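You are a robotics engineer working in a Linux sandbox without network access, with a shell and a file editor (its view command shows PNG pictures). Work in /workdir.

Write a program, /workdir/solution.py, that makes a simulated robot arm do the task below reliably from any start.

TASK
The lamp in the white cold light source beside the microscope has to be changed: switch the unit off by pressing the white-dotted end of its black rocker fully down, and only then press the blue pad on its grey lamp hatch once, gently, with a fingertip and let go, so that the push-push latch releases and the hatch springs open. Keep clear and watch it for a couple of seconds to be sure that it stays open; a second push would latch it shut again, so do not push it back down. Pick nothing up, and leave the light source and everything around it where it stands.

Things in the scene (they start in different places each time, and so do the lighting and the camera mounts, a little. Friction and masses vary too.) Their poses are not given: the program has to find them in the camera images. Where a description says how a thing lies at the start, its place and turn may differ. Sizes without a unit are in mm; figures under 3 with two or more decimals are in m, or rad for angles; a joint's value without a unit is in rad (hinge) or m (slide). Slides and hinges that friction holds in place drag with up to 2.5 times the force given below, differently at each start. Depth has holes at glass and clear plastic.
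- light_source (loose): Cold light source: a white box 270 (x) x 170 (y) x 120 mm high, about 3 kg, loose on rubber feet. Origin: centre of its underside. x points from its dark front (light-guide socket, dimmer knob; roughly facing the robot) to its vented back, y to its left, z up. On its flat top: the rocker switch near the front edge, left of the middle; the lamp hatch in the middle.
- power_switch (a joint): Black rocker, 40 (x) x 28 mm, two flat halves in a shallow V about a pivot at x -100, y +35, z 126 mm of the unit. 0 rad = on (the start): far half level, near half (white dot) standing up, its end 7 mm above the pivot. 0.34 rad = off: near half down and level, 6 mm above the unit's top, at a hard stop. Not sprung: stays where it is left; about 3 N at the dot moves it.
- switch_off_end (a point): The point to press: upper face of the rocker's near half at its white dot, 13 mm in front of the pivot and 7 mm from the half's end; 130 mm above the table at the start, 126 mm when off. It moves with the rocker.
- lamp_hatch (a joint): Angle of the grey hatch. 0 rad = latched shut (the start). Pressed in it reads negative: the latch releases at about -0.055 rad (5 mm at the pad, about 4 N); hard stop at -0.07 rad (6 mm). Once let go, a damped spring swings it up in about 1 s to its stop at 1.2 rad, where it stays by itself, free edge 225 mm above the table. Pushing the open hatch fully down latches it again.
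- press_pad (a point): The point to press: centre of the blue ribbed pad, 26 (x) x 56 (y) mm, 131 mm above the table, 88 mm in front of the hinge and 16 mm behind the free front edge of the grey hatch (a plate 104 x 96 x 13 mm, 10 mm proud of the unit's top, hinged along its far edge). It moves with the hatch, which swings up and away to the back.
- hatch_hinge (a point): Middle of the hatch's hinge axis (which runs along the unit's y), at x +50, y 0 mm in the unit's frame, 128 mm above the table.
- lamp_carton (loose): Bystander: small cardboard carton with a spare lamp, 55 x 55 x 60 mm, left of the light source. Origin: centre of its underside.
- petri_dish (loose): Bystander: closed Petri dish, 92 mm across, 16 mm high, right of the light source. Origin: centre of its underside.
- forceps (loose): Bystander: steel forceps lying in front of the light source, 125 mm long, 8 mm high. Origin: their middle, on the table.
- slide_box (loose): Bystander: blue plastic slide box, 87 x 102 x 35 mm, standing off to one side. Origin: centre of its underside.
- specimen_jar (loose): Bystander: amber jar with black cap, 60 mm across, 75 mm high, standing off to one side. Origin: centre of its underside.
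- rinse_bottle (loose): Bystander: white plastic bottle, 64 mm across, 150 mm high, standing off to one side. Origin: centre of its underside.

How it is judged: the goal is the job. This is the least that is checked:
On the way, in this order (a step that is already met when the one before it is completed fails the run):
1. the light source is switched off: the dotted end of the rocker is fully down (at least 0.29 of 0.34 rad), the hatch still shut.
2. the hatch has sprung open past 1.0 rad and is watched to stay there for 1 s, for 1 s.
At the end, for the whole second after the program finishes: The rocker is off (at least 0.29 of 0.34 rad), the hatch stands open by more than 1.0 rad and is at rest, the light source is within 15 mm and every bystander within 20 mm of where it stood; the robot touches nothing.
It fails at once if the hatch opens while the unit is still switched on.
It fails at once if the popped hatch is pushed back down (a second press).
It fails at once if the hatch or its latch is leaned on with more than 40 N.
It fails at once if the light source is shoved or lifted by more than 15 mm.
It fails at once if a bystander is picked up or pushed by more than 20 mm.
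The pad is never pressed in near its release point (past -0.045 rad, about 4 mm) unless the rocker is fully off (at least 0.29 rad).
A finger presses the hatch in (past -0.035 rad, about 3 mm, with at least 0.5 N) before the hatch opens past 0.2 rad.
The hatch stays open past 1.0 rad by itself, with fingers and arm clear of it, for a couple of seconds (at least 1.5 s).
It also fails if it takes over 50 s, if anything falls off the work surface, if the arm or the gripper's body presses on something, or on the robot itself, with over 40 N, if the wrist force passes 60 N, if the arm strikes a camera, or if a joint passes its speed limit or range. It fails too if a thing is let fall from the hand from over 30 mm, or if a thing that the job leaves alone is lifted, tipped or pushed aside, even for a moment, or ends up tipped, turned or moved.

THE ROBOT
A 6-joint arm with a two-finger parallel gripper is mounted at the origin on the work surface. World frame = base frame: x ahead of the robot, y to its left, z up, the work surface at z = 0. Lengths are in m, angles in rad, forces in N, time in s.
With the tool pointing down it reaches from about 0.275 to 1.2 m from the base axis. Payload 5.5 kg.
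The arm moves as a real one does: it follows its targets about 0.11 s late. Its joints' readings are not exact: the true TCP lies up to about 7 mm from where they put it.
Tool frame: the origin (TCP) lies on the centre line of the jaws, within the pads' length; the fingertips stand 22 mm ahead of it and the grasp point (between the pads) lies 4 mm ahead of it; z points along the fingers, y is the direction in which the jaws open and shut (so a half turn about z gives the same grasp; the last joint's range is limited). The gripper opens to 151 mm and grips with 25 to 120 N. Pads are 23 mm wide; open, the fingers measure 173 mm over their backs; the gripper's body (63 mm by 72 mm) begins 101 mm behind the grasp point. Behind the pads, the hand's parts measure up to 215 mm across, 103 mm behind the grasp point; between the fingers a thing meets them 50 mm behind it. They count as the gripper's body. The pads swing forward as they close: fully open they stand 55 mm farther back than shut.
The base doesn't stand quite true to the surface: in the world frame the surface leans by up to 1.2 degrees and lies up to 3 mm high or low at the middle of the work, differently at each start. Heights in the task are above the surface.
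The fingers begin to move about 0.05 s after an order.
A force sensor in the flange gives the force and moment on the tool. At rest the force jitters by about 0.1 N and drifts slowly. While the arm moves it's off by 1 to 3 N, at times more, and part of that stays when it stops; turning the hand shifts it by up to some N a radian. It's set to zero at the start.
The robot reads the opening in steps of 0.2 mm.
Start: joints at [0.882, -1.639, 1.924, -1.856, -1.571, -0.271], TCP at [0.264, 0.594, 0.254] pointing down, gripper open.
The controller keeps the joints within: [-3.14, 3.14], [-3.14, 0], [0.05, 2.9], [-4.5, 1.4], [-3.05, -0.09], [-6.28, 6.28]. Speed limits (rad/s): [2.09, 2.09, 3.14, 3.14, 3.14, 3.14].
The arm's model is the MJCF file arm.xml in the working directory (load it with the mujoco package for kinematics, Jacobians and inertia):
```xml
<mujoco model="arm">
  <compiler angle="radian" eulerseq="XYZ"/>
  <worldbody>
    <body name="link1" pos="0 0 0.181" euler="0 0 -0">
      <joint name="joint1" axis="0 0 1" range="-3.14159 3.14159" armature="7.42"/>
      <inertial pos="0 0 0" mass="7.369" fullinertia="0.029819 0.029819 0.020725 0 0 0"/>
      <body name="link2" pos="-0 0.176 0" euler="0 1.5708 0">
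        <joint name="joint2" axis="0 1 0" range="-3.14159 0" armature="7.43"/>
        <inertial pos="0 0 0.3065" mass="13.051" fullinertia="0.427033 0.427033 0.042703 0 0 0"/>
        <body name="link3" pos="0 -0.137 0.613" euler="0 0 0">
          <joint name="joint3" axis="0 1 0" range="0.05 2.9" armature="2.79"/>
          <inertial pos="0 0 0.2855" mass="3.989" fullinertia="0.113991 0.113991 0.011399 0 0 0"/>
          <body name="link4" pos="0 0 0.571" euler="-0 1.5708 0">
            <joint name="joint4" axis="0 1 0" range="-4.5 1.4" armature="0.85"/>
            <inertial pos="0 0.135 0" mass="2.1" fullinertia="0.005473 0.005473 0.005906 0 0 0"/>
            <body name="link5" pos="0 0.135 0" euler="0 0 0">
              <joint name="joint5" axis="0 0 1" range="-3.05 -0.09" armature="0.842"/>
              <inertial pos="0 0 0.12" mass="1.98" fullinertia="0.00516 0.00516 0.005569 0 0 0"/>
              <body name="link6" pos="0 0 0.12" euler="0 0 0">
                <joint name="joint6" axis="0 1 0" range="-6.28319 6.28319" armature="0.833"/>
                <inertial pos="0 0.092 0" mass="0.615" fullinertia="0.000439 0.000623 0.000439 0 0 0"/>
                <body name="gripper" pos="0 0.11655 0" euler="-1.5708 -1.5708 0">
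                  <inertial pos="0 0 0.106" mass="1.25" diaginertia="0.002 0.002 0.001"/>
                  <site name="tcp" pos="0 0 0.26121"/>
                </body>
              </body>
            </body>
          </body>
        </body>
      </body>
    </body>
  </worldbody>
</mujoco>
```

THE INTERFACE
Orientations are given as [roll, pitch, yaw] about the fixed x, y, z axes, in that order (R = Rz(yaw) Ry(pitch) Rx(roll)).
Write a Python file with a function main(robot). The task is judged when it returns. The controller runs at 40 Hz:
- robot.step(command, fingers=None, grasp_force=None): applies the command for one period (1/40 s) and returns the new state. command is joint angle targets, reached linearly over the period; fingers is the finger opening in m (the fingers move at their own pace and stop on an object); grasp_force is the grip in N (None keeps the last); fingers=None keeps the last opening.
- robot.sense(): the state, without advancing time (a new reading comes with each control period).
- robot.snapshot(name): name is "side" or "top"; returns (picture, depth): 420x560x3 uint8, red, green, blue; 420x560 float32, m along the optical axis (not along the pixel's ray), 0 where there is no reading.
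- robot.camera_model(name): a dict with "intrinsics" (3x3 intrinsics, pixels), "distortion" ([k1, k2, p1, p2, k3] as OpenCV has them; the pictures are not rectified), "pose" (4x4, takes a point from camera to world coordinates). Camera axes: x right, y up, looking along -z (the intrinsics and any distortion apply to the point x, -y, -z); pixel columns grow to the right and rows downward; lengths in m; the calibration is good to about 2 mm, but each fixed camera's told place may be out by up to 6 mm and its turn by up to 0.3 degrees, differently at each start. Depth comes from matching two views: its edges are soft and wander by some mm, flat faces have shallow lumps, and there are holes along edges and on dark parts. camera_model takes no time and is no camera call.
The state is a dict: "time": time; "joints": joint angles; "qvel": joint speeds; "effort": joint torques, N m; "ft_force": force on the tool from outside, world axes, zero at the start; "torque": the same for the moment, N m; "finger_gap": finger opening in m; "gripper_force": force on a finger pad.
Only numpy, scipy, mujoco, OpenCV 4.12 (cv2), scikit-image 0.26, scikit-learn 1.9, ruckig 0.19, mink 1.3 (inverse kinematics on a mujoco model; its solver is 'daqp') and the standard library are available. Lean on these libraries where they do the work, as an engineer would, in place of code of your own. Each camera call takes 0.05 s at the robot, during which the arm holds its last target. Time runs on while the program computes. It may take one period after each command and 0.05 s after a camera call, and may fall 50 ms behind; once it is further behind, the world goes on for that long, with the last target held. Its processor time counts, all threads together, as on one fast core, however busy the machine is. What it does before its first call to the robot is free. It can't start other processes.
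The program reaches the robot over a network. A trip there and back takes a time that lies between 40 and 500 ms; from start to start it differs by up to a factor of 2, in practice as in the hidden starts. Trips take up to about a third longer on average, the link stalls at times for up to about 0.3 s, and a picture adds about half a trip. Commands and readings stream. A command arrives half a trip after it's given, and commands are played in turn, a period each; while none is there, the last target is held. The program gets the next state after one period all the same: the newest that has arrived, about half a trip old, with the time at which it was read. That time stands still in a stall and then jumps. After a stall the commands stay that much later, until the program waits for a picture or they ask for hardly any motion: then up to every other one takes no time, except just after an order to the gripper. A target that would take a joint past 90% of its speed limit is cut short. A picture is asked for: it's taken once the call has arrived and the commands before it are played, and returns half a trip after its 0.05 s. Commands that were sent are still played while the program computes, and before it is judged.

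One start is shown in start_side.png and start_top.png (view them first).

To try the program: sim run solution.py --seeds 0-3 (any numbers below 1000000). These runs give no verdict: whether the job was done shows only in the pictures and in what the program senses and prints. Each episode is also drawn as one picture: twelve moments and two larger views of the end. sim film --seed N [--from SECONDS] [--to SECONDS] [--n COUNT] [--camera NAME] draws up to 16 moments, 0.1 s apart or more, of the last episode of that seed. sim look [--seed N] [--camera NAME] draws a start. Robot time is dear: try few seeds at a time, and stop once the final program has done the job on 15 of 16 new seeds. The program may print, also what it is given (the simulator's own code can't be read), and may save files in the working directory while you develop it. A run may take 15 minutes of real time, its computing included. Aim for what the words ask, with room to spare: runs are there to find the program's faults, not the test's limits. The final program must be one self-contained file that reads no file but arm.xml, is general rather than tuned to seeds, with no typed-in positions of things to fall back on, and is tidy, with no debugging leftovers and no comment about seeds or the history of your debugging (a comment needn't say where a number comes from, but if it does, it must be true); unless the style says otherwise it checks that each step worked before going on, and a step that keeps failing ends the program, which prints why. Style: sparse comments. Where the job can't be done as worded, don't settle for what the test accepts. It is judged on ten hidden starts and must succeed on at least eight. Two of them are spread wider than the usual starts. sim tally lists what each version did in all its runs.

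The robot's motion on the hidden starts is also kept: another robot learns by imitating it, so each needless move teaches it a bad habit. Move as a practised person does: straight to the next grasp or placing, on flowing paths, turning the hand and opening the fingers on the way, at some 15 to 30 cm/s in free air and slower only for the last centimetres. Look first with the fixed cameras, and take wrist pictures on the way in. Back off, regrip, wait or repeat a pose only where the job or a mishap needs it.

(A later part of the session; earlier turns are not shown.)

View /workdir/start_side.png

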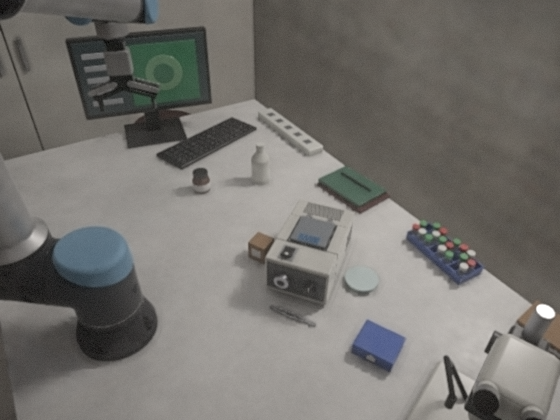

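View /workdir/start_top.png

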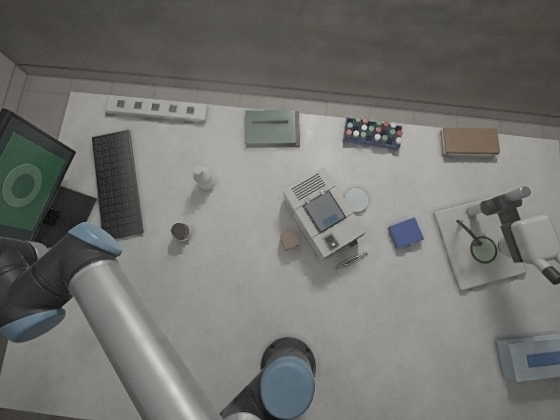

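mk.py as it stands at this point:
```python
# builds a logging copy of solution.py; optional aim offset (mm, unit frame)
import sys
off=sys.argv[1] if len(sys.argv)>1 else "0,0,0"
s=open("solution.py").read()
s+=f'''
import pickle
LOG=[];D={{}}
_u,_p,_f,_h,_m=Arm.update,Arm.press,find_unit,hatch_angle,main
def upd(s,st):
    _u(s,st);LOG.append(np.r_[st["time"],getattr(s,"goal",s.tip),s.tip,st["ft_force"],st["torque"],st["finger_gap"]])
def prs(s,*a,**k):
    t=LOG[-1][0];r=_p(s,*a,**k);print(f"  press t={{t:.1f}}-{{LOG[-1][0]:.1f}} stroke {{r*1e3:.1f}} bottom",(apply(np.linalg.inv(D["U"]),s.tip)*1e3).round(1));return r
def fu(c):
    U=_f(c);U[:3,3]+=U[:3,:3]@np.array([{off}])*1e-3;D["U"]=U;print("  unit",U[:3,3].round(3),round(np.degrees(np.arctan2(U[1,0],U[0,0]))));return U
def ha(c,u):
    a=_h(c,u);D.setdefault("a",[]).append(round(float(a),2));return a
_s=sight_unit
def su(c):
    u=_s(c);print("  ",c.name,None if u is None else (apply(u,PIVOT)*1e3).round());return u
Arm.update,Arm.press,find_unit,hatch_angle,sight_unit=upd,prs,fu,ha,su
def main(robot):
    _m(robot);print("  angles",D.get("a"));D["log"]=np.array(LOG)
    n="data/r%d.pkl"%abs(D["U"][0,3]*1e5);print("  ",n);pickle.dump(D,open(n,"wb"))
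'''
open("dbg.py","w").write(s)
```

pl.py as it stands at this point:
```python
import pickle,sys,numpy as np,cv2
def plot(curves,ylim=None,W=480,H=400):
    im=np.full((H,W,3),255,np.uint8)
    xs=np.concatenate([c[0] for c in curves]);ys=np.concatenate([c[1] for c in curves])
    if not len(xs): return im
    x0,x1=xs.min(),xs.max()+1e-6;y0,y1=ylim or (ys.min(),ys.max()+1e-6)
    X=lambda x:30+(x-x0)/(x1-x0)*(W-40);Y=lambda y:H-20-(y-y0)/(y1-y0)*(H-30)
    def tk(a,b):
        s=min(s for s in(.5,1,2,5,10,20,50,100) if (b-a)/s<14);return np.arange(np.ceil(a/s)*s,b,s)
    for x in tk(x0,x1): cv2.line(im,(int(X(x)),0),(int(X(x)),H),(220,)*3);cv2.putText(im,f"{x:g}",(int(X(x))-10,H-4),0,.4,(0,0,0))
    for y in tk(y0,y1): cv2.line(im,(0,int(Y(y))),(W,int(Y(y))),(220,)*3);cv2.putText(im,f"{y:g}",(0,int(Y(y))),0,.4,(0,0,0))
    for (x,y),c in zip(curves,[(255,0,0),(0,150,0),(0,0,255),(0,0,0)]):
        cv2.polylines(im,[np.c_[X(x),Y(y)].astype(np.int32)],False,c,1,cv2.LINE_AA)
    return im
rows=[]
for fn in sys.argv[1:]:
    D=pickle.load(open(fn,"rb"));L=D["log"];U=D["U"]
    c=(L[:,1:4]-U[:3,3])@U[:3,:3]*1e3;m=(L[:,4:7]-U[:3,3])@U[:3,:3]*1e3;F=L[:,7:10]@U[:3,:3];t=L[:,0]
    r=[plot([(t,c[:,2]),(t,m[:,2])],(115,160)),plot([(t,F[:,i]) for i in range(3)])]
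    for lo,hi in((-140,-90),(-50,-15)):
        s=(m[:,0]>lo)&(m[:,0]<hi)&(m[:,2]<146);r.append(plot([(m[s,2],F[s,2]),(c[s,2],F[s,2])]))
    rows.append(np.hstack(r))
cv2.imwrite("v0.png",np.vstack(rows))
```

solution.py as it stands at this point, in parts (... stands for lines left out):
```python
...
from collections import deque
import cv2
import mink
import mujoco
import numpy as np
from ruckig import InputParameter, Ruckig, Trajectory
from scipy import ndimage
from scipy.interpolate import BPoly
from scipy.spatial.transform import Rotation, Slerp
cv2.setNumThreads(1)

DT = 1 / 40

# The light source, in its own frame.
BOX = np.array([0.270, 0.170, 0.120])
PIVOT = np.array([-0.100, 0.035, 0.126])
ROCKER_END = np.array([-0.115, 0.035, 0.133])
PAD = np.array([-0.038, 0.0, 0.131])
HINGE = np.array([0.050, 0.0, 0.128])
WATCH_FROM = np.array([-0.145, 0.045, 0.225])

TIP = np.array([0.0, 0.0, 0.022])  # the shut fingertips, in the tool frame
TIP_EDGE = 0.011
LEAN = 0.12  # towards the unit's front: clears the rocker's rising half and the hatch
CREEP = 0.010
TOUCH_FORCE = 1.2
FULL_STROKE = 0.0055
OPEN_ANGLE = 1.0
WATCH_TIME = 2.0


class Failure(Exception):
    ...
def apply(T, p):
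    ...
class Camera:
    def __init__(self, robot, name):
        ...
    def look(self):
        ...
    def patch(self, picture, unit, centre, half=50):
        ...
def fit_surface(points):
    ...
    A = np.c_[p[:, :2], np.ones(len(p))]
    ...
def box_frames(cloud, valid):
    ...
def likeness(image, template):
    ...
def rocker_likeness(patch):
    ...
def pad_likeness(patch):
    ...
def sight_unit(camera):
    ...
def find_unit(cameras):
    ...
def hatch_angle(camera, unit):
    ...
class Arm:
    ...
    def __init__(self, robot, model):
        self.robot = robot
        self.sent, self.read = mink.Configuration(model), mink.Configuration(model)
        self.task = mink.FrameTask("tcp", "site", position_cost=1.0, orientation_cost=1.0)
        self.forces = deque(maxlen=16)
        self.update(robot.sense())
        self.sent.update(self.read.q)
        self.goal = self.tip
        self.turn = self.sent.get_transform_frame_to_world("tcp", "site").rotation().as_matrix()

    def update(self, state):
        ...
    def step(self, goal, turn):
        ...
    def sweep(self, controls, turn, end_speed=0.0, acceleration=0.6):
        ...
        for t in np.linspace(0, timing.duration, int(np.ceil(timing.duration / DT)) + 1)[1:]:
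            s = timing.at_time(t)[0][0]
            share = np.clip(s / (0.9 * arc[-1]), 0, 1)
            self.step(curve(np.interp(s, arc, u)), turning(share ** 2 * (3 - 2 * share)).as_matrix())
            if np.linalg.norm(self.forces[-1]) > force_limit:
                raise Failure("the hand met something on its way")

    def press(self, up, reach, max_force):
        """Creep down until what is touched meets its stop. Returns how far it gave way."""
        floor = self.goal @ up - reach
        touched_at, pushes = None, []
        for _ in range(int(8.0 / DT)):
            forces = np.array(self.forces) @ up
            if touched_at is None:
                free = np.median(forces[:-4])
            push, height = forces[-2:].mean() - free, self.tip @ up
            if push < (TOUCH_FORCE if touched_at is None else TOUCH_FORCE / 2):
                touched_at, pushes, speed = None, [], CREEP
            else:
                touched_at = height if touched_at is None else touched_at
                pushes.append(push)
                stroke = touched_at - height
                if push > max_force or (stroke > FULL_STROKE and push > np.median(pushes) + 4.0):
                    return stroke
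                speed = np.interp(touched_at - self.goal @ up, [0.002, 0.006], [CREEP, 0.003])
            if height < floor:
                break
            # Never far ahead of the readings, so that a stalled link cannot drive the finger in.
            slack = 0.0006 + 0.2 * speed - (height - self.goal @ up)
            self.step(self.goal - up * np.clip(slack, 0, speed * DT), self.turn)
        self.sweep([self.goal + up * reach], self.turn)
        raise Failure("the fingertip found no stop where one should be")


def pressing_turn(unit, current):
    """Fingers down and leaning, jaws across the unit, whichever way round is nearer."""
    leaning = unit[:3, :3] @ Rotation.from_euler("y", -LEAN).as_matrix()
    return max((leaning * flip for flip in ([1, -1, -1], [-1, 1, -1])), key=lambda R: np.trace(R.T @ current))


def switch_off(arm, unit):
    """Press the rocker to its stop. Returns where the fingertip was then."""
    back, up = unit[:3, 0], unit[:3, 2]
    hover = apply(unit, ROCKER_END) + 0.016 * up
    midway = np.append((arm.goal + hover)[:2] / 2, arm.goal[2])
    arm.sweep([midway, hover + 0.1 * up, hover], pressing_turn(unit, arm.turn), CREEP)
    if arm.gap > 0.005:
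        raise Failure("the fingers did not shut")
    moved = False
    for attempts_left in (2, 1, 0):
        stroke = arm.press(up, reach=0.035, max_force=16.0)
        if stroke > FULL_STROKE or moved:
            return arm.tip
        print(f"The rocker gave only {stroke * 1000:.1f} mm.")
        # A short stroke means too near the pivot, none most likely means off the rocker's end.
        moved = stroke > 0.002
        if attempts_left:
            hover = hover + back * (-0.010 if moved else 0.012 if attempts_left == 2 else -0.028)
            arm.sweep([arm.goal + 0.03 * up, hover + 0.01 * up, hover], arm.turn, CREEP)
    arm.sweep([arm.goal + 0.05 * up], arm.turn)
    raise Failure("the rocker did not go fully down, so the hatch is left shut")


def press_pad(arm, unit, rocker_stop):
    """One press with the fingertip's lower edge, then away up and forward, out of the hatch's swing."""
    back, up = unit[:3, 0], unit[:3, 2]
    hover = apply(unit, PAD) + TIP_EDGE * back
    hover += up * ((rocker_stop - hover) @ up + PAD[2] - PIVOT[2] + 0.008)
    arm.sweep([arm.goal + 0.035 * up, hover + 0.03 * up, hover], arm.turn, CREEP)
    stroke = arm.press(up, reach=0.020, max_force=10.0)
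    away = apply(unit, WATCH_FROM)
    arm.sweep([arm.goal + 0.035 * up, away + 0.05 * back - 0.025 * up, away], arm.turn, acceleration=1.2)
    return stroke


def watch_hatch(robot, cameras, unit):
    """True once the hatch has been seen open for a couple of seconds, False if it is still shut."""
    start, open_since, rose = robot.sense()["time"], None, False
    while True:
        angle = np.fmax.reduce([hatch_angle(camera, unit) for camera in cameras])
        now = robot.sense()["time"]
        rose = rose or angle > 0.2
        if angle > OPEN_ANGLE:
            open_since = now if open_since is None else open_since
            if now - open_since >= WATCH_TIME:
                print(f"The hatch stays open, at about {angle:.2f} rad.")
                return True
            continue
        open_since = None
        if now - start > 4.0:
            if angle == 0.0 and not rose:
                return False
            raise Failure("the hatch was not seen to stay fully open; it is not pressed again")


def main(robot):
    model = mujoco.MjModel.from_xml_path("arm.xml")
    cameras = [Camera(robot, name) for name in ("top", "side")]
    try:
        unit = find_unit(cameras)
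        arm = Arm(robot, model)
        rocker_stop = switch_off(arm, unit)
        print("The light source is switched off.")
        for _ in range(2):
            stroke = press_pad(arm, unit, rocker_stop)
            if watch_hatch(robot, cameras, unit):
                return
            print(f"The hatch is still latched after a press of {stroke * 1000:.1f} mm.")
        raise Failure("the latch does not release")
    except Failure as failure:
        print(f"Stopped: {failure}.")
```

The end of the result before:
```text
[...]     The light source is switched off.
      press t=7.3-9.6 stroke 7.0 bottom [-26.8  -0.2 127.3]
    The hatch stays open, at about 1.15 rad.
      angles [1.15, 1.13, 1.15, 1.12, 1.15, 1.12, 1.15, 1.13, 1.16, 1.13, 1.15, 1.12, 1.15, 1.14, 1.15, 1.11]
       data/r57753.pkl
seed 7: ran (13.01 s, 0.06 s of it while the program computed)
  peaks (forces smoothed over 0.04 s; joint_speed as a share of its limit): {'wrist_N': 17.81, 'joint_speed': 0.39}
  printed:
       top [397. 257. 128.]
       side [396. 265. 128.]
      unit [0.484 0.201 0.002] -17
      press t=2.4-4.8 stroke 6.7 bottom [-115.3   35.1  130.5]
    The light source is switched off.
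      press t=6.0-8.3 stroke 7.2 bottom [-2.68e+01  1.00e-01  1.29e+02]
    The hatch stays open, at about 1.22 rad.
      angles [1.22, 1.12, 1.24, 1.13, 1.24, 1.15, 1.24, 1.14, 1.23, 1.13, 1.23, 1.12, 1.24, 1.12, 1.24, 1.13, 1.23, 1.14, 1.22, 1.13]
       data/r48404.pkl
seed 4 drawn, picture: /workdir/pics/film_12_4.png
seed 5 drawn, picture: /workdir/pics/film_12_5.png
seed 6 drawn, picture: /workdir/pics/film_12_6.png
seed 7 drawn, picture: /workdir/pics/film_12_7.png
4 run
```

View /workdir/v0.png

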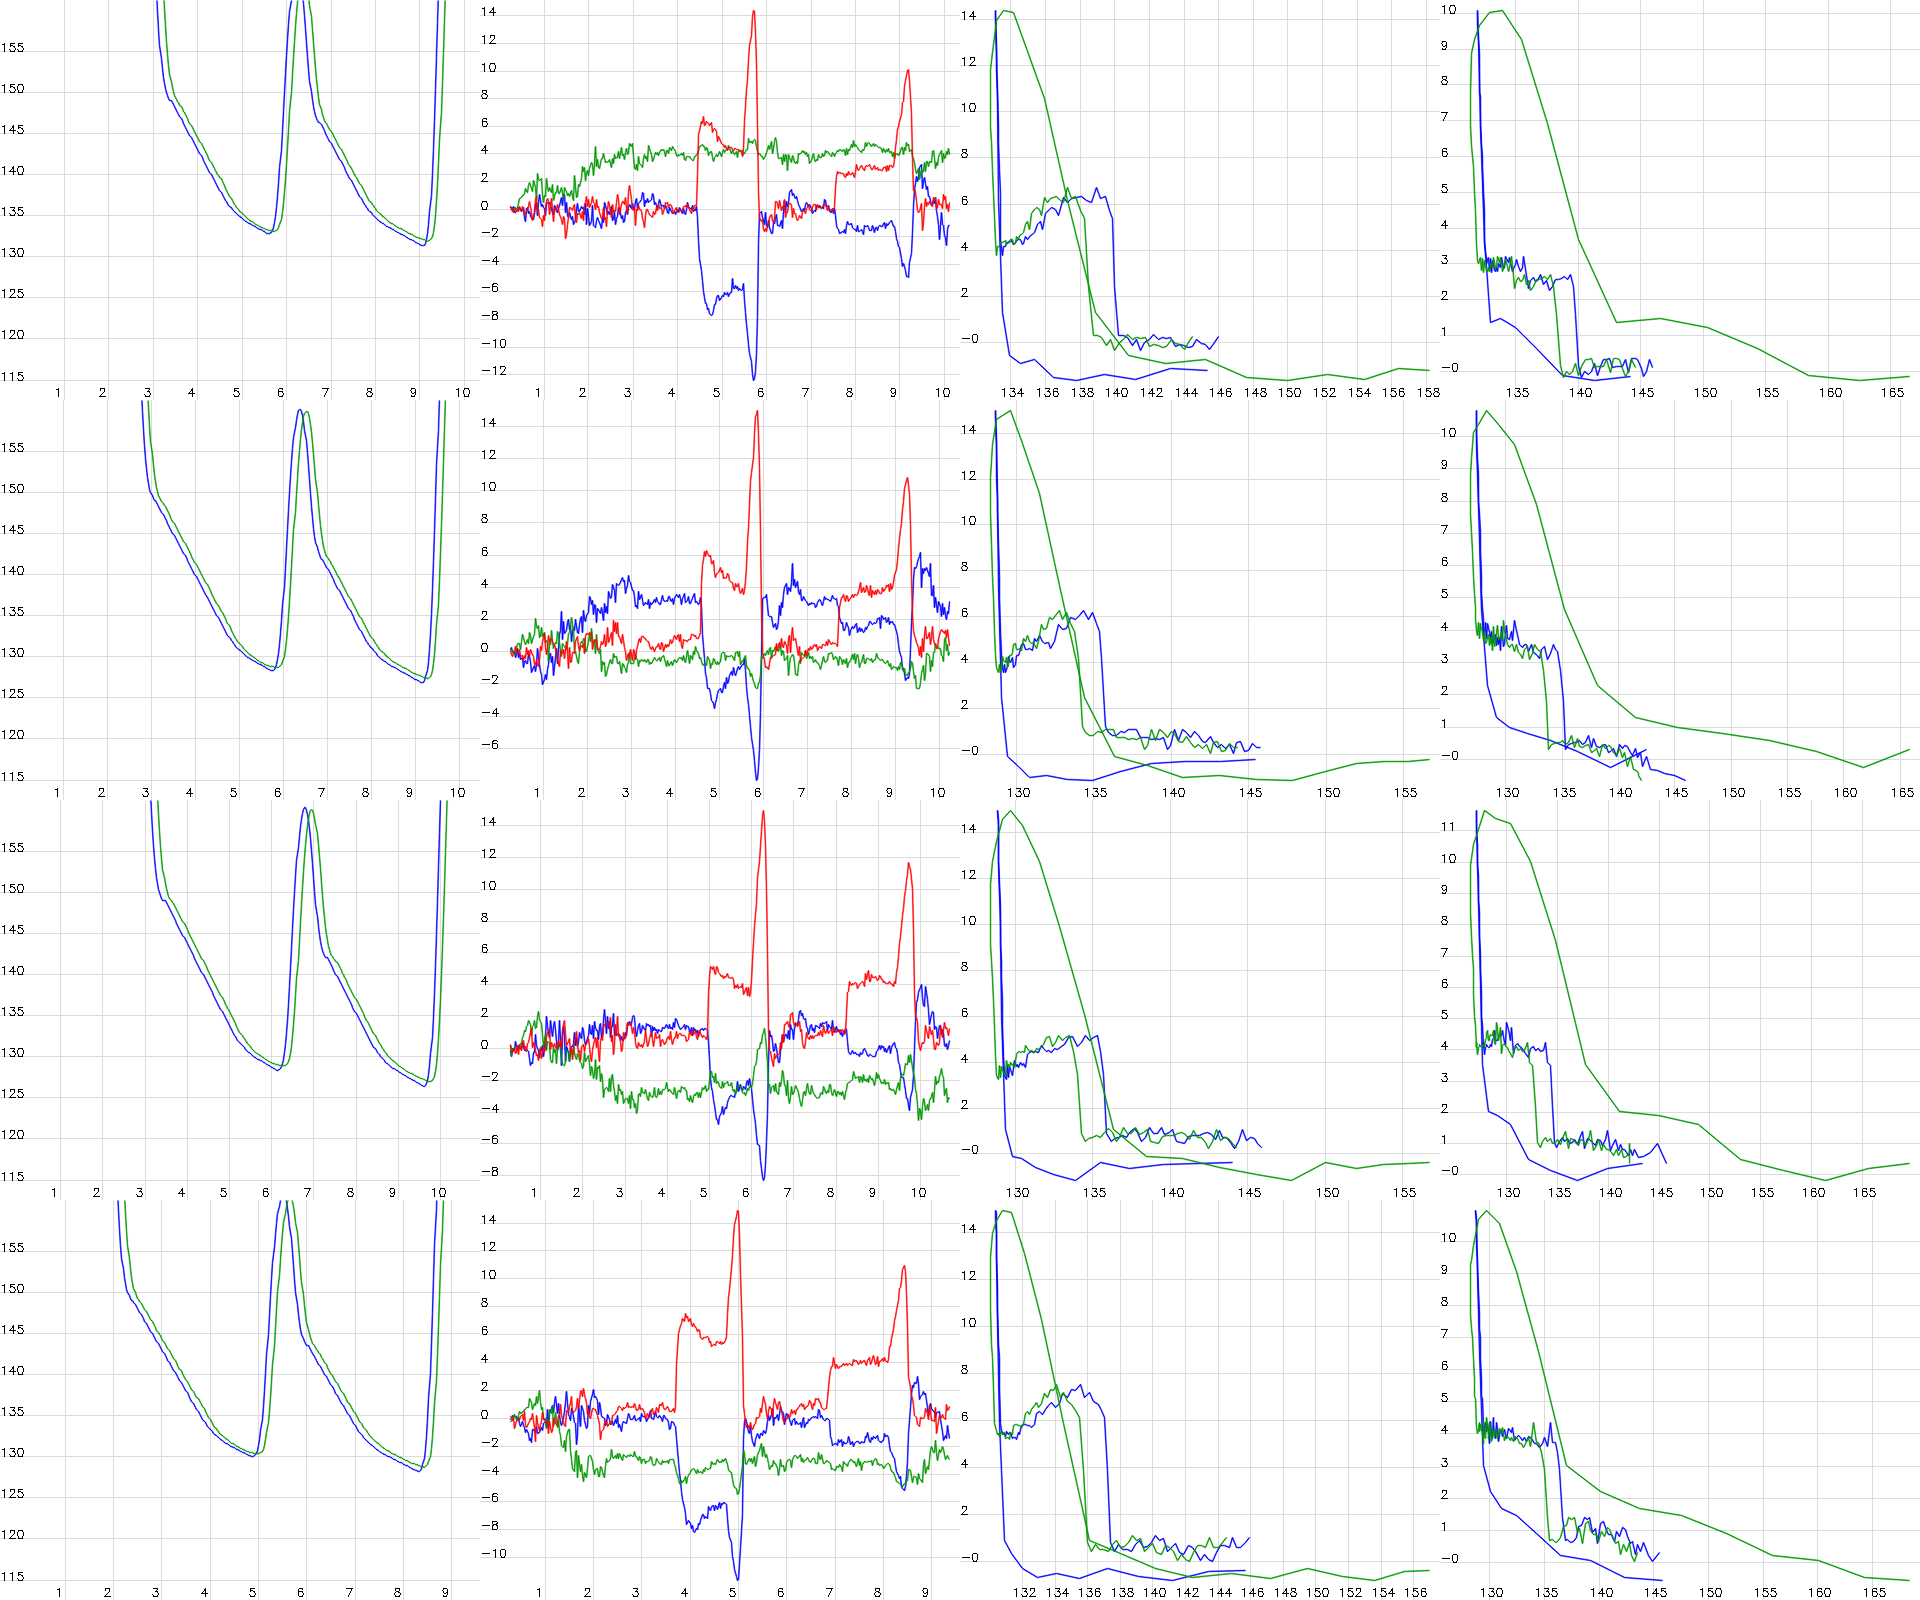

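```bash
cd /workdir; rm out.txt; for o in -10,9,0 11,-9,0 18,0,0 -20,0,0; do echo "== $o"; python3 mk.py $o; sim run dbg.py --seeds 5 | tee -a out.txt | grep -v -e angles -e ' top ' -e ' side '; done; python3 pl.py $(grep -o 'data/r.*pkl' out.txt)
```

View /workdir/v0.png

```text
== -10,9,0
seed 5: ran (14.14 s)
  peaks (forces smoothed over 0.04 s; joint_speed as a share of its limit): {'wrist_N': 17.22, 'joint_speed': 0.27}
  printed:
      unit [ 0.596  0.03  -0.001] -24
      press t=3.0-6.3 stroke 7.1 bottom [-115.2   35.1  123.7]
    The light source is switched off.
      press t=7.4-9.4 stroke 7.9 bottom [-26.8   0.  126.8]
    The hatch stays open, at about 1.30 rad.
       data/r59615.pkl
seed 5 drawn, picture: /workdir/pics/film_13_5.png
1 run
== 11,-9,0
seed 5: ran (13.64 s)
  peaks (forces smoothed over 0.04 s; joint_speed as a share of its limit): {'wrist_N': 17.34, 'joint_speed': 0.27}
  printed:
      unit [ 0.608  0.005 -0.002] -24
      press t=3.1-5.7 stroke 6.7 bottom [-115.2   35.1  129.9]
    The light source is switched off.
      press t=6.8-8.9 stroke 6.5 bottom [-26.8  -0.  128.4]
    The hatch stays open, at about 1.10 rad.
       data/r60813.pkl
seed 5 drawn, picture: /workdir/pics/film_14_5.png
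1 run
== 18,0,0
seed 5: ran (16.19 s)
  peaks (forces smoothed over 0.04 s; joint_speed as a share of its limit): {'wrist_N': 41.63, 'joint_speed': 0.26}
  printed:
      unit [ 0.618  0.01  -0.002] -24
      press t=3.1-5.4 stroke 5.4 bottom [-115.    35.1  130.2]
    The rocker gave only 5.4 mm.
      press t=6.2-8.4 stroke 0.4 bottom [-124.8   35.1  129.5]
    The light source is switched off.
      press t=9.6-11.5 stroke 5.8 bottom [-26.8   0.  128.9]
    The hatch stays open, at about 1.03 rad.
       data/r61816.pkl
seed 5 drawn, picture: /workdir/pics/film_15_5.png
1 run
== -20,0,0
seed 5: ran (17.92 s)
  peaks (forces smoothed over 0.04 s; joint_speed as a share of its limit): {'wrist_N': 50.85, 'joint_speed': 0.27}
  printed:
      unit [ 0.583  0.025 -0.002] -24
      press t=3.0-5.9 stroke 0.3 bottom [-114.8   35.1  122.2]
    The rocker gave only 0.3 mm.
      press t=6.7-9.5 stroke 6.7 bottom [-103.2   35.1  127.9]
    The light source is switched off.
      press t=10.6-13.2 stroke 8.1 bottom [-26.8   0.  125.6]
    The hatch stays open, at about 1.40 rad.
       data/r58337.pkl
seed 5 drawn, picture: /workdir/pics/film_16_5.png
1 run
```

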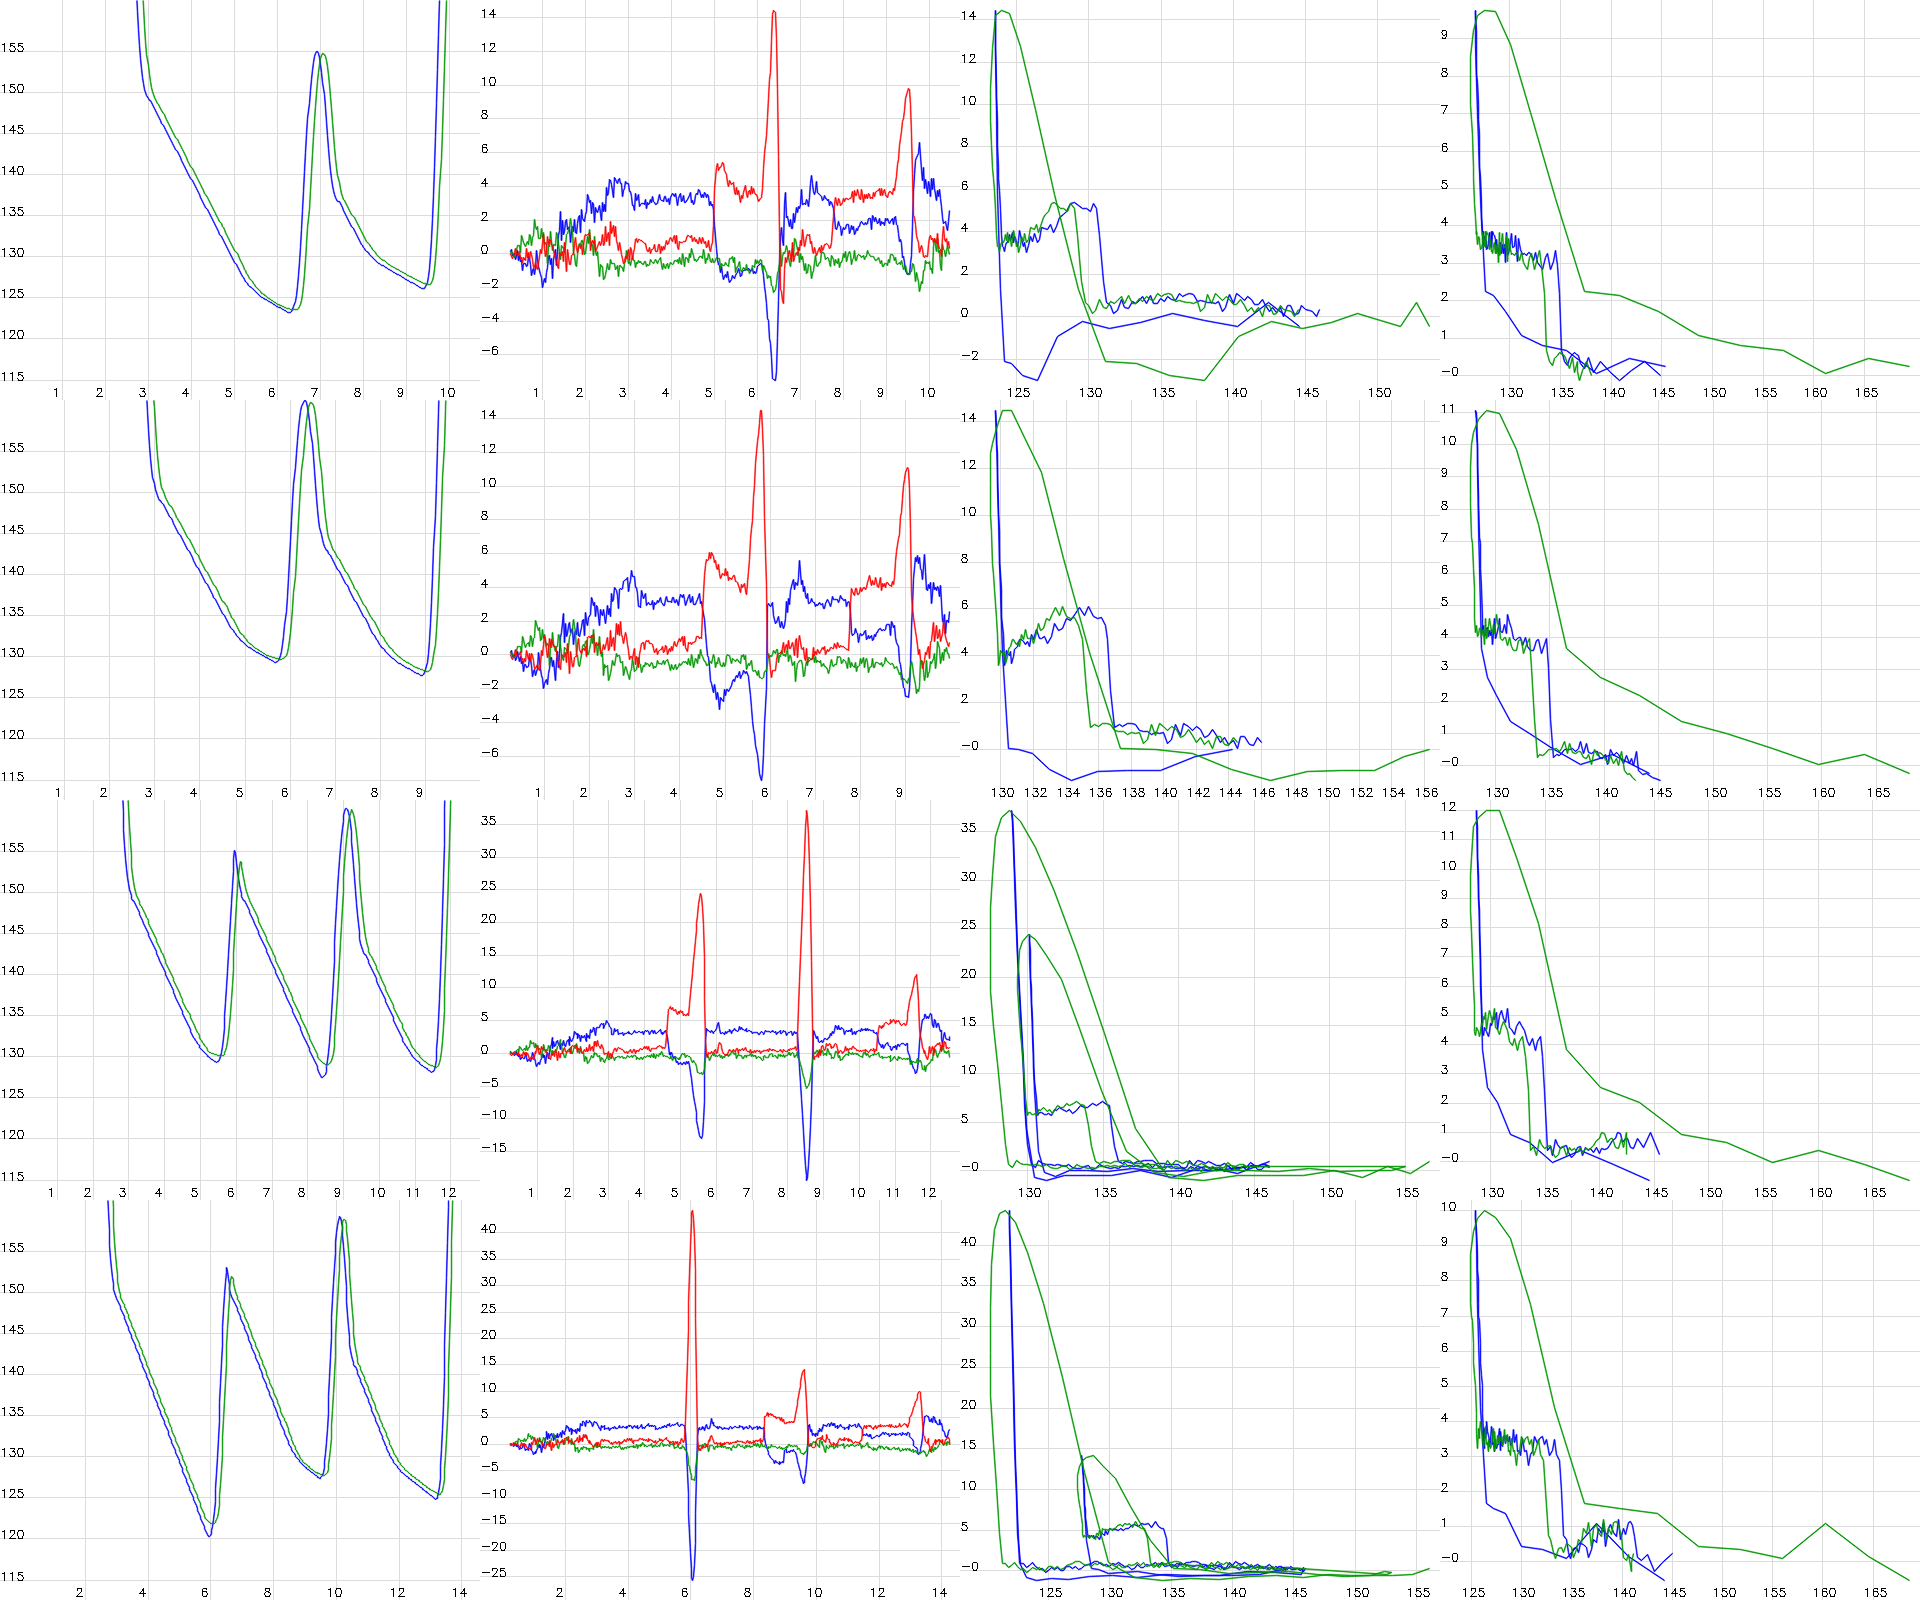

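```bash
cd /workdir; python3 - <<'E'
s=open('solution.py').read()
def rep(a,b):
    global s
    assert s.count(a)==1,a
    s=s.replace(a,b)
rep("ROCKER_END = np.array([-0.115, 0.035, 0.133])","ROCKER_AIM = np.array([-0.111, 0.035, 0.133])  # over the dot, level with the raised end")
rep("TIP_EDGE = 0.011\n","TIP_EDGE = 0.014  # how far in front of the aimed point the leaning fingertip touches\n")
rep('''    def press(self, up, reach, max_force):
        """Creep down until what is touched meets its stop. Returns how far it gave way."""
        floor = self.goal @ up - reach
        touched_at, pushes = None, []
        for _ in range(int(8.0 / DT)):''','''    def press(self, up, expected, max_force):
        """Creep down onto a thing at about the expected height, to its stop. Returns how far it gave way."""
        start, touched_at, pushes = self.goal, None, []
        for _ in range(int(10.0 / DT)):''')
rep('''                touched_at, pushes, speed = None, [], CREEP
''','''                touched_at, pushes = None, []
                speed = np.interp(expected - self.goal @ up, [0.0, 0.004], [CREEP, 0.004])
''')
rep('''                speed = np.interp(touched_at - self.goal @ up, [0.002, 0.006], [CREEP, 0.003])
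            if height < floor:''','''                speed = min(speed, np.interp(touched_at - self.goal @ up, [0.002, 0.006], [CREEP, 0.003]))
            if height < expected - 0.020:''')
rep("start, touched_at, pushes = self.goal, None, []","start, speed, touched_at, pushes = self.goal, CREEP, None, []")
rep("self.sweep([self.goal + up * reach], self.turn)","self.sweep([start], self.turn)")
a=s.index("def switch_off");b=s.index("def watch_hatch")
s=s[:a]+'''def switch_off(arm, unit):
    """Press the rocker to its stop. Returns where the fingertip was then."""
    back, up = unit[:3, 0], unit[:3, 2]
    aim = apply(unit, ROCKER_AIM)
    hover = aim + 0.017 * up
    midway = np.append((arm.goal + hover)[:2] / 2, arm.goal[2])
    arm.sweep([midway, hover + 0.1 * up, hover], pressing_turn(unit, arm.turn), CREEP)
    if arm.gap > 0.005:
        raise Failure("the fingers did not shut")
    expected, moved = aim @ up, False
    for shift in (0.012, -0.026, None):
        stroke = arm.press(up, expected, max_force=16.0)
        if stroke > FULL_STROKE or moved:
            return arm.tip
        print(f"The rocker gave only {stroke * 1000:.1f} mm.")
        if shift is None:
            break
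        # A short stroke: too near the pivot, so finish it nearer the end. No stroke: a miss.
        moved = stroke > 0.002
        if moved:
            shift, expected = -0.010, arm.tip @ up + 0.005
        hover = hover + shift * back
        arm.sweep([arm.goal + 0.03 * up, hover + 0.01 * up, hover], arm.turn, CREEP, acceleration=0.2)
    arm.sweep([arm.goal + 0.05 * up], arm.turn)
    raise Failure("the rocker did not go fully down, so the hatch is left shut")


def press_pad(arm, unit, rocker_stop):
    """One press on the pad, then away up and forward, out of the hatch's swing."""
    back, up = unit[:3, 0], unit[:3, 2]
    aim = rocker_stop + unit[:3, :3] @ (PAD - [*ROCKER_AIM[:2], PIVOT[2]]) + TIP_EDGE * back
    hover = aim + 0.008 * up
    lift = -0.035 * arm.turn[:, 2]
    arm.sweep([arm.goal + lift, hover + 0.03 * up, hover], arm.turn, CREEP)
    stroke = arm.press(up, aim @ up, max_force=10.0)
    away = apply(unit, WATCH_FROM)
    arm.sweep([arm.goal + lift, away + 0.05 * back - 0.025 * up, away], arm.turn, acceleration=1.2)
    return stroke


'''+s[b:]
open('solution.py','w').write(s)
E
rm out.txt; for o in 15,0,0 -24,0,0; do echo "== $o"; python3 mk.py $o; sim run dbg.py --seeds 5 | tee -a out.txt | grep -v -e angles -e ' top ' -e ' side '; done; python3 mk.py; sim run dbg.py --seeds 8-10 | tee -a out.txt;  python3 pl.py $(grep -o 'data/r.*pkl' out.txt)
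```

View /workdir/v0.png

```text
== 15,0,0
seed 5: ran (17.39 s)
  peaks (forces smoothed over 0.04 s; joint_speed as a share of its limit): {'wrist_N': 30.6, 'joint_speed': 0.26}
  printed:
      unit [ 0.615  0.011 -0.002] -24
      press t=3.1-5.4 stroke 4.9 bottom [-111.    35.1  130.4]
    The rocker gave only 4.9 mm.
      press t=6.5-9.3 stroke 0.9 bottom [-120.8   35.1  129.6]
    The light source is switched off.
      press t=10.5-12.7 stroke 6.7 bottom [-3.360e+01  1.000e-01  1.282e+02]
    The hatch stays open, at about 1.06 rad.
       data/r61541.pkl
seed 5 drawn, picture: /workdir/pics/film_17_5.png
1 run
== -24,0,0
seed 5: ran (19.64 s)
  peaks (forces smoothed over 0.04 s; joint_speed as a share of its limit): {'wrist_N': 31.43, 'joint_speed': 0.27}
  printed:
      unit [ 0.58   0.027 -0.001] -24
      press t=3.0-7.3 stroke 0.3 bottom [-110.8   35.1  122.2]
    The rocker gave only 0.3 mm.
      press t=8.5-11.3 stroke 6.7 bottom [-99.2  35.1 127.9]
    The light source is switched off.
      press t=12.4-14.9 stroke 8.0 bottom [-1.200e+01  1.000e-01  1.269e+02]
    The hatch stays open, at about 1.45 rad.
       data/r57971.pkl
seed 5 drawn, picture: /workdir/pics/film_18_5.png
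1 run
seed 8: ran (13.57 s, 0.05 s of it while the program computed)
  peaks (forces smoothed over 0.04 s; joint_speed as a share of its limit): {'wrist_N': 15.98, 'joint_speed': 0.34}
  printed:
       top [422. 141. 128.]
       side [421. 142. 121.]
      unit [ 0.526  0.132 -0.002] 14
      press t=2.8-5.3 stroke 6.6 bottom [-111.1   34.9  131. ]
    The light source is switched off.
      press t=6.5-8.8 stroke 7.1 bottom [-23.9  -0.2 129.5]
    The hatch stays open, at about 1.25 rad.
      angles [1.23, 1.08, 1.23, 1.09, 1.25, 1.08, 1.24, 1.1, 1.23, 1.1, 1.25, 1.08, 1.25, 1.08, 1.24, 1.1, 1.24, 1.11, 1.25, 1.11]
       data/r52600.pkl
seed 9: ran (13.78 s)
  peaks (forces smoothed over 0.04 s; joint_speed as a share of its limit): {'wrist_N': 19.73, 'joint_speed': 0.35}
  printed:
       top [441.  67. 126.]
       side [427.  67. 123.]
      unit [ 0.536  0.047 -0.003] 9
      press t=3.0-5.6 stroke 6.7 bottom [-111.2   34.9  130.7]
    The light source is switched off.
      press t=6.7-9.0 stroke 7.1 bottom [-24.   -0.2 129.4]
    The hatch stays open, at about 1.27 rad.
      angles [1.26, 1.09, 1.26, 1.06, 1.26, 1.06, 1.26, 1.06, 1.27, 1.06, 1.26, 1.07, 1.26, 1.06, 1.27, 1.06, 1.27, 1.07, 1.27, 1.07]
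       data/r53612.pkl
seed 10: ran (14.67 s)
  peaks (forces smoothed over 0.04 s; joint_speed as a share of its limit): {'wrist_N': 14.99, 'joint_speed': 0.43}
  printed:
       top [531. -89. 123.]
       side [530. -80. 128.]
      unit [ 0.58  -0.175 -0.002] -41
      press t=3.6-6.3 stroke 6.5 bottom [-111.1   35.1  129.8]
    The light source is switched off.
      press t=7.4-9.8 stroke 7.3 bottom [-2.390e+01  1.000e-01  1.285e+02]
    The hatch stays open, at about 1.21 rad.
      angles [1.2, 1.18, 1.21, 1.19, 1.2, 1.17, 1.21, 1.19, 1.2, 1.18, 1.22, 1.19, 1.2, 1.17, 1.21, 1.19, 1.21, 1.18, 1.21, 1.18]
       data/r58019.pkl
seed 8 drawn, picture: /workdir/pics/film_21_8.png
seed 9 drawn, picture: /workdir/pics/film_21_9.png
seed 10 drawn, picture: /workdir/pics/film_21_10.png
3 run
```

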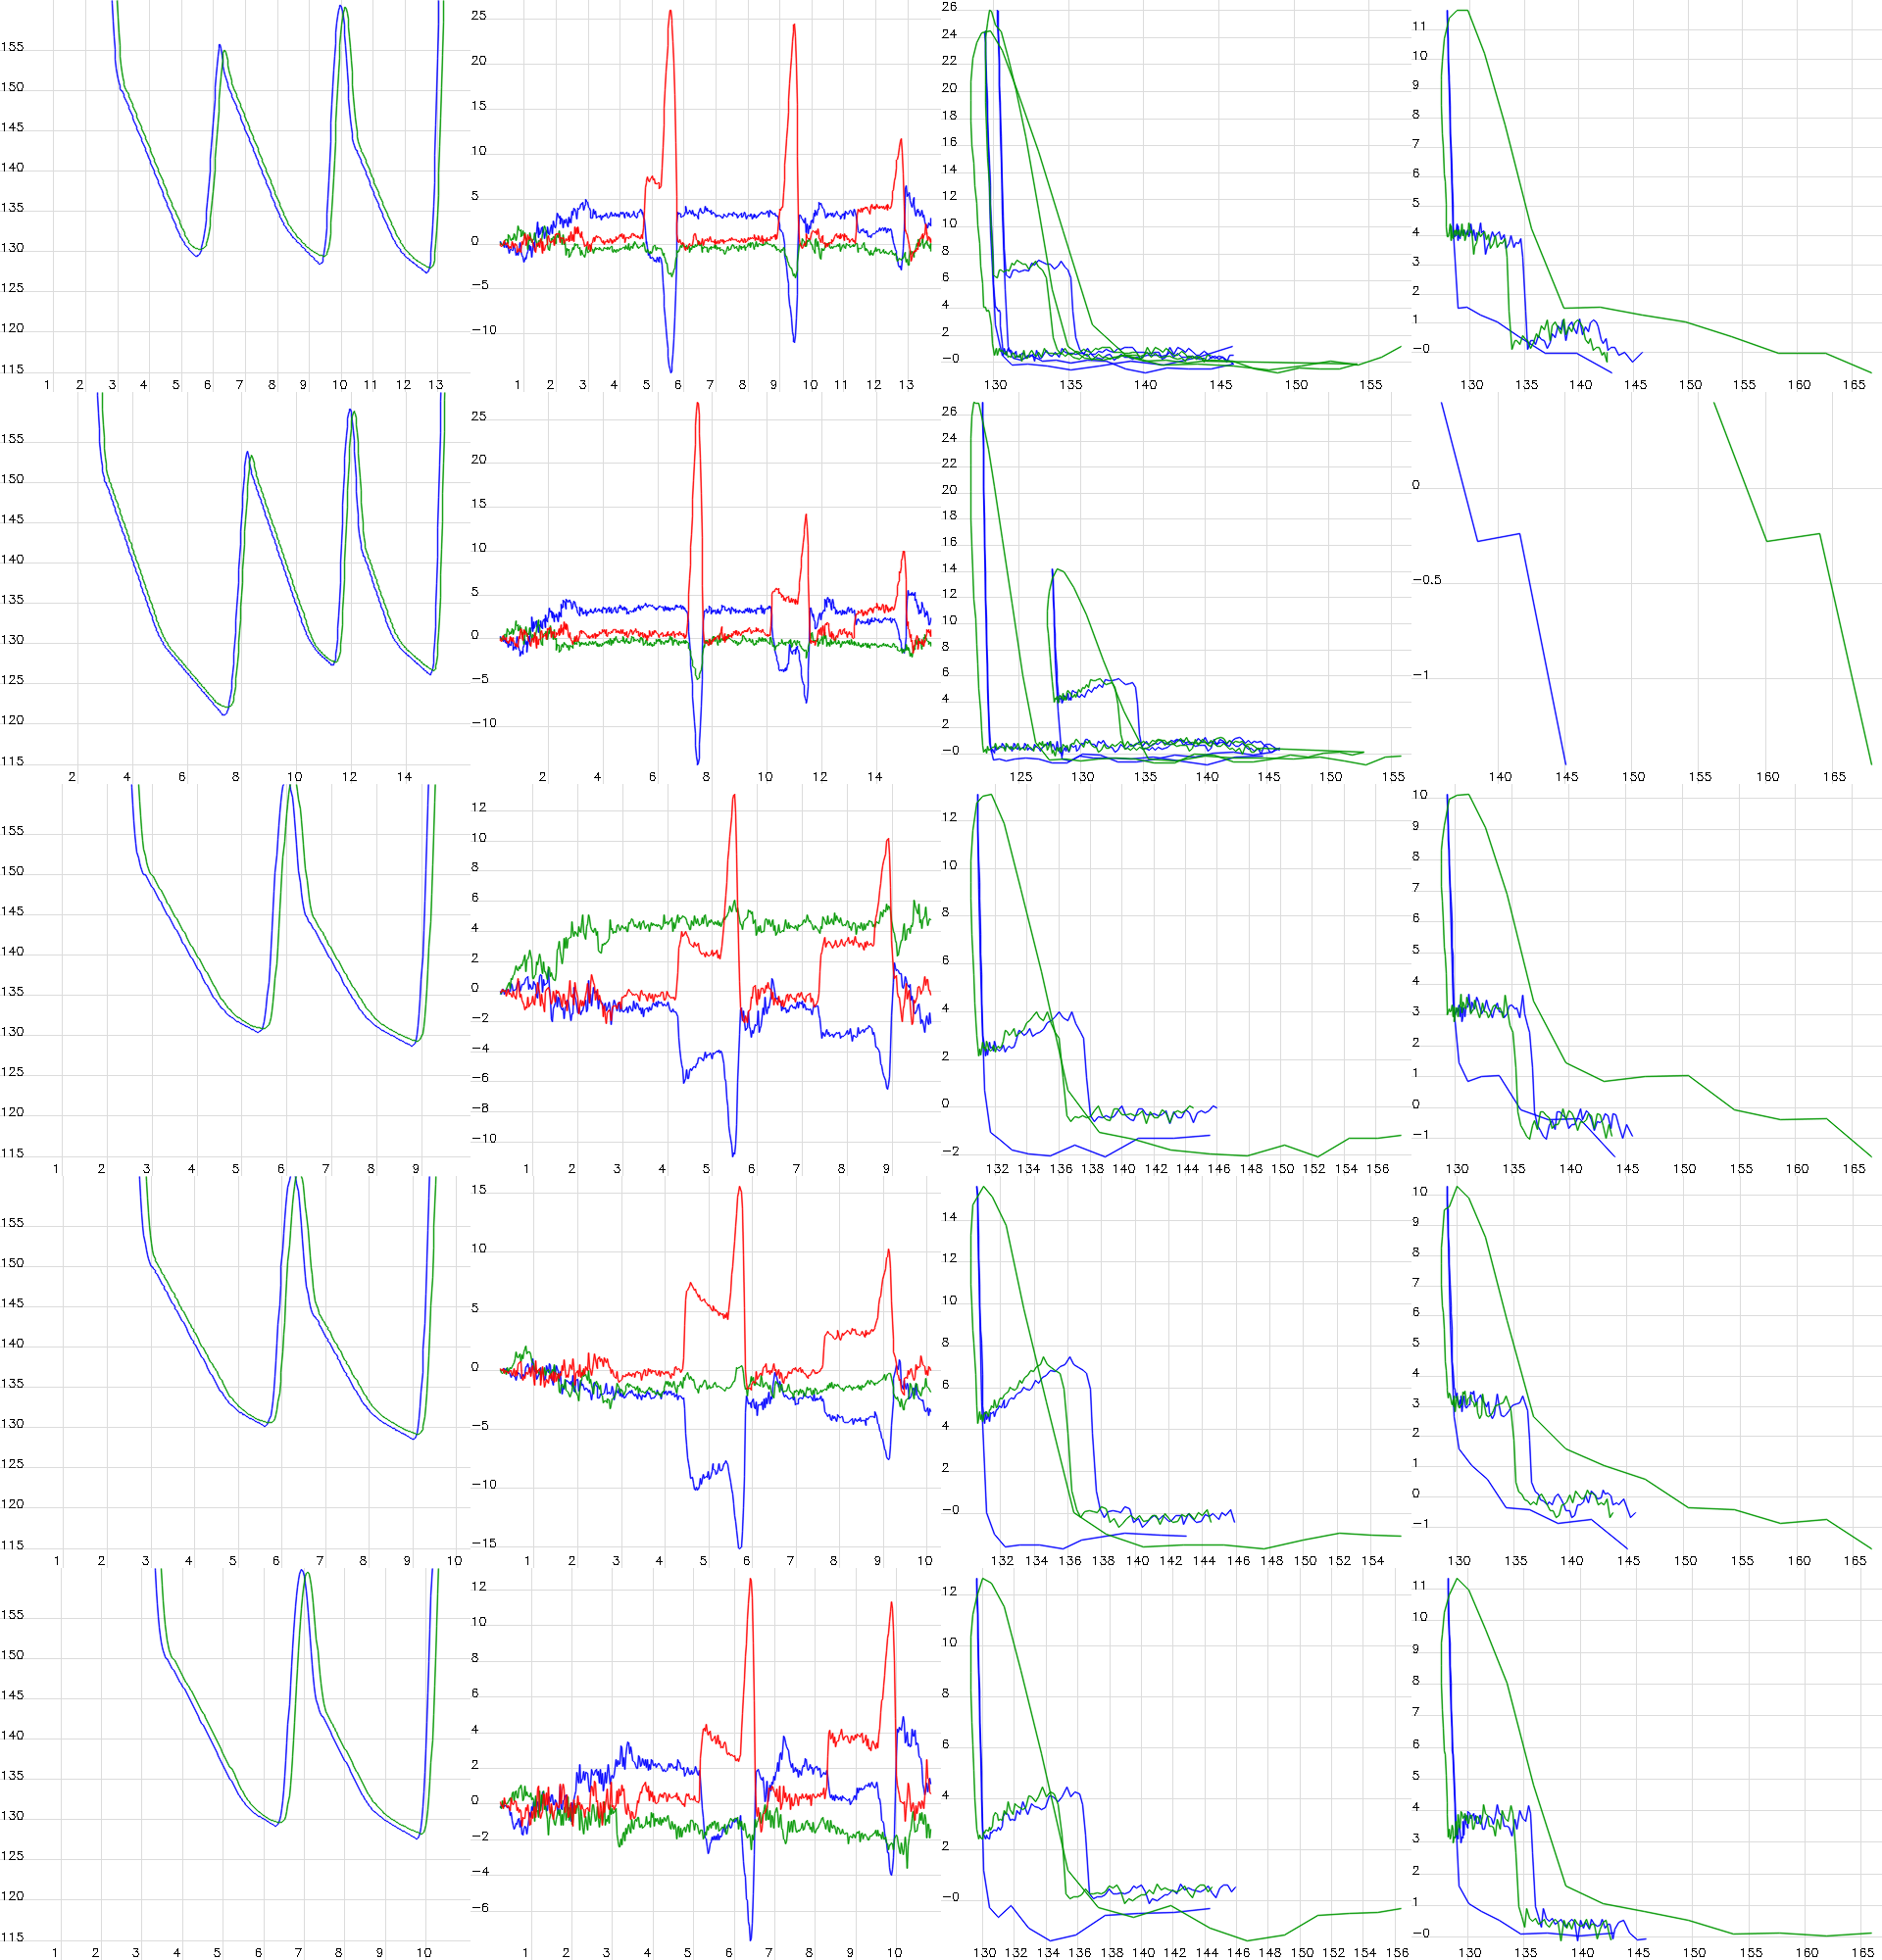

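```bash
cd /workdir; python3 - <<'E'
s=open('solution.py').read()
a=s.index("    def press(self");b=s.index("            if height < expected - 0.020")
s=s[:a]+'''    def press(self, up, expected, stop_force):
        """Creep down onto a thing at about the expected height, to its stop. Returns how far it gave way."""
        start, speed, touched_at = self.goal, CREEP, None
        free = deque(maxlen=16)
        for _ in range(int(10.0 / DT)):
            force, height = np.mean(self.forces, axis=0) @ up, self.tip @ up
            if touched_at is None:
                free.append(force)
            push = force - np.median(free)
            # Braking upsets the force reading, so light touches count only once the creep is under way.
            settled = height < start @ up - 0.002
            threshold = TOUCH_FORCE * (3.0 if not settled else 1.0 if touched_at is None else 0.7)
            if push < threshold:
                touched_at = None
                speed = np.interp(expected - self.goal @ up, [0.0, 0.004], [CREEP, 0.004])
            else:
                touched_at = height if touched_at is None else touched_at
                stroke = touched_at - height
                if push > stop_force * (1.0 if stroke > FULL_STROKE else 1.6):
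                    return stroke
                speed = min(speed, np.interp(touched_at - self.goal @ up, [0.002, 0.006], [CREEP, 0.003]))
'''+s[b:]
s=s.replace("self.forces = deque(maxlen=16)","self.forces = deque(maxlen=2)").replace("TOUCH_FORCE = 1.2","TOUCH_FORCE = 1.4")
s=s.replace("max_force=16.0","stop_force=10.0").replace("max_force=10.0","stop_force=6.5")
s=s.replace("            threshold = TOUCH_FORCE * (3.0 if not settled else 1.0 if touched_at is None else 0.7)\n","            threshold = (TOUCH_FORCE if touched_at is None else RELEASE_FORCE) if settled else 3 * TOUCH_FORCE\n").replace("TOUCH_FORCE = 1.4\n","TOUCH_FORCE = 1.4\nRELEASE_FORCE = 1.0\n")
s=s.replace('''print("The light source is switched off.")''','''print("The light source is switched off.")''')
s=s.replace('''        if stroke > FULL_STROKE or moved:
            return arm.tip
''','''        if stroke > FULL_STROKE or moved:
            print(f"Switched off: the rocker met its stop after {stroke * 1000:.1f} mm.")
            return arm.tip
''').replace('''        print("The light source is switched off.")\n''','')
s=s.replace('''    stroke = arm.press(up, aim @ up, stop_force=6.5)
''','''    stroke = arm.press(up, aim @ up, stop_force=6.5)
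    print(f"The pad went in by {stroke * 1000:.1f} mm.")
''').replace('''acceleration=1.2)
    return stroke
''','''acceleration=1.2)
''').replace("            stroke = press_pad(","            press_pad(").replace('''print(f"The hatch is still latched after a press of {stroke * 1000:.1f} mm.")''','''print("The hatch is still latched.")''')
open('solution.py','w').write(s)
E
sim run solution.py --seeds 100-103
```

```text
seed 100: ran (13.12 s)
  peaks (forces smoothed over 0.04 s; joint_speed as a share of its limit): {'wrist_N': 19.02, 'joint_speed': 0.32}
  printed:
    Switched off: the rocker met its stop after 6.7 mm.
    The pad went in by 6.8 mm.
    The hatch stays open, at about 1.25 rad.
seed 101: ran (14.33 s)
  peaks (forces smoothed over 0.04 s; joint_speed as a share of its limit): {'wrist_N': 20.31, 'joint_speed': 0.33}
  printed:
    Switched off: the rocker met its stop after 6.7 mm.
    The pad went in by 7.1 mm.
    The hatch stays open, at about 1.23 rad.
seed 102: ran (14.07 s, 0.1 s of it while the program computed)
  peaks (forces smoothed over 0.04 s; joint_speed as a share of its limit): {'wrist_N': 19.16, 'joint_speed': 0.51}
  printed:
    Switched off: the rocker met its stop after 6.6 mm.
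    The pad went in by 6.7 mm.
    The hatch stays open, at about 1.24 rad.
seed 103: ran (14.77 s)
  peaks (forces smoothed over 0.04 s; joint_speed as a share of its limit): {'wrist_N': 19.31, 'joint_speed': 0.33}
  printed:
    Switched off: the rocker met its stop after 6.6 mm.
    The pad went in by 7.3 mm.
    The hatch stays open, at about 1.19 rad.
seed 100 drawn, picture: /workdir/pics/film_25_100.png
seed 101 drawn, picture: /workdir/pics/film_25_101.png
seed 102 drawn, picture: /workdir/pics/film_25_102.png
seed 103 drawn, picture: /workdir/pics/film_25_103.png
4 run
```

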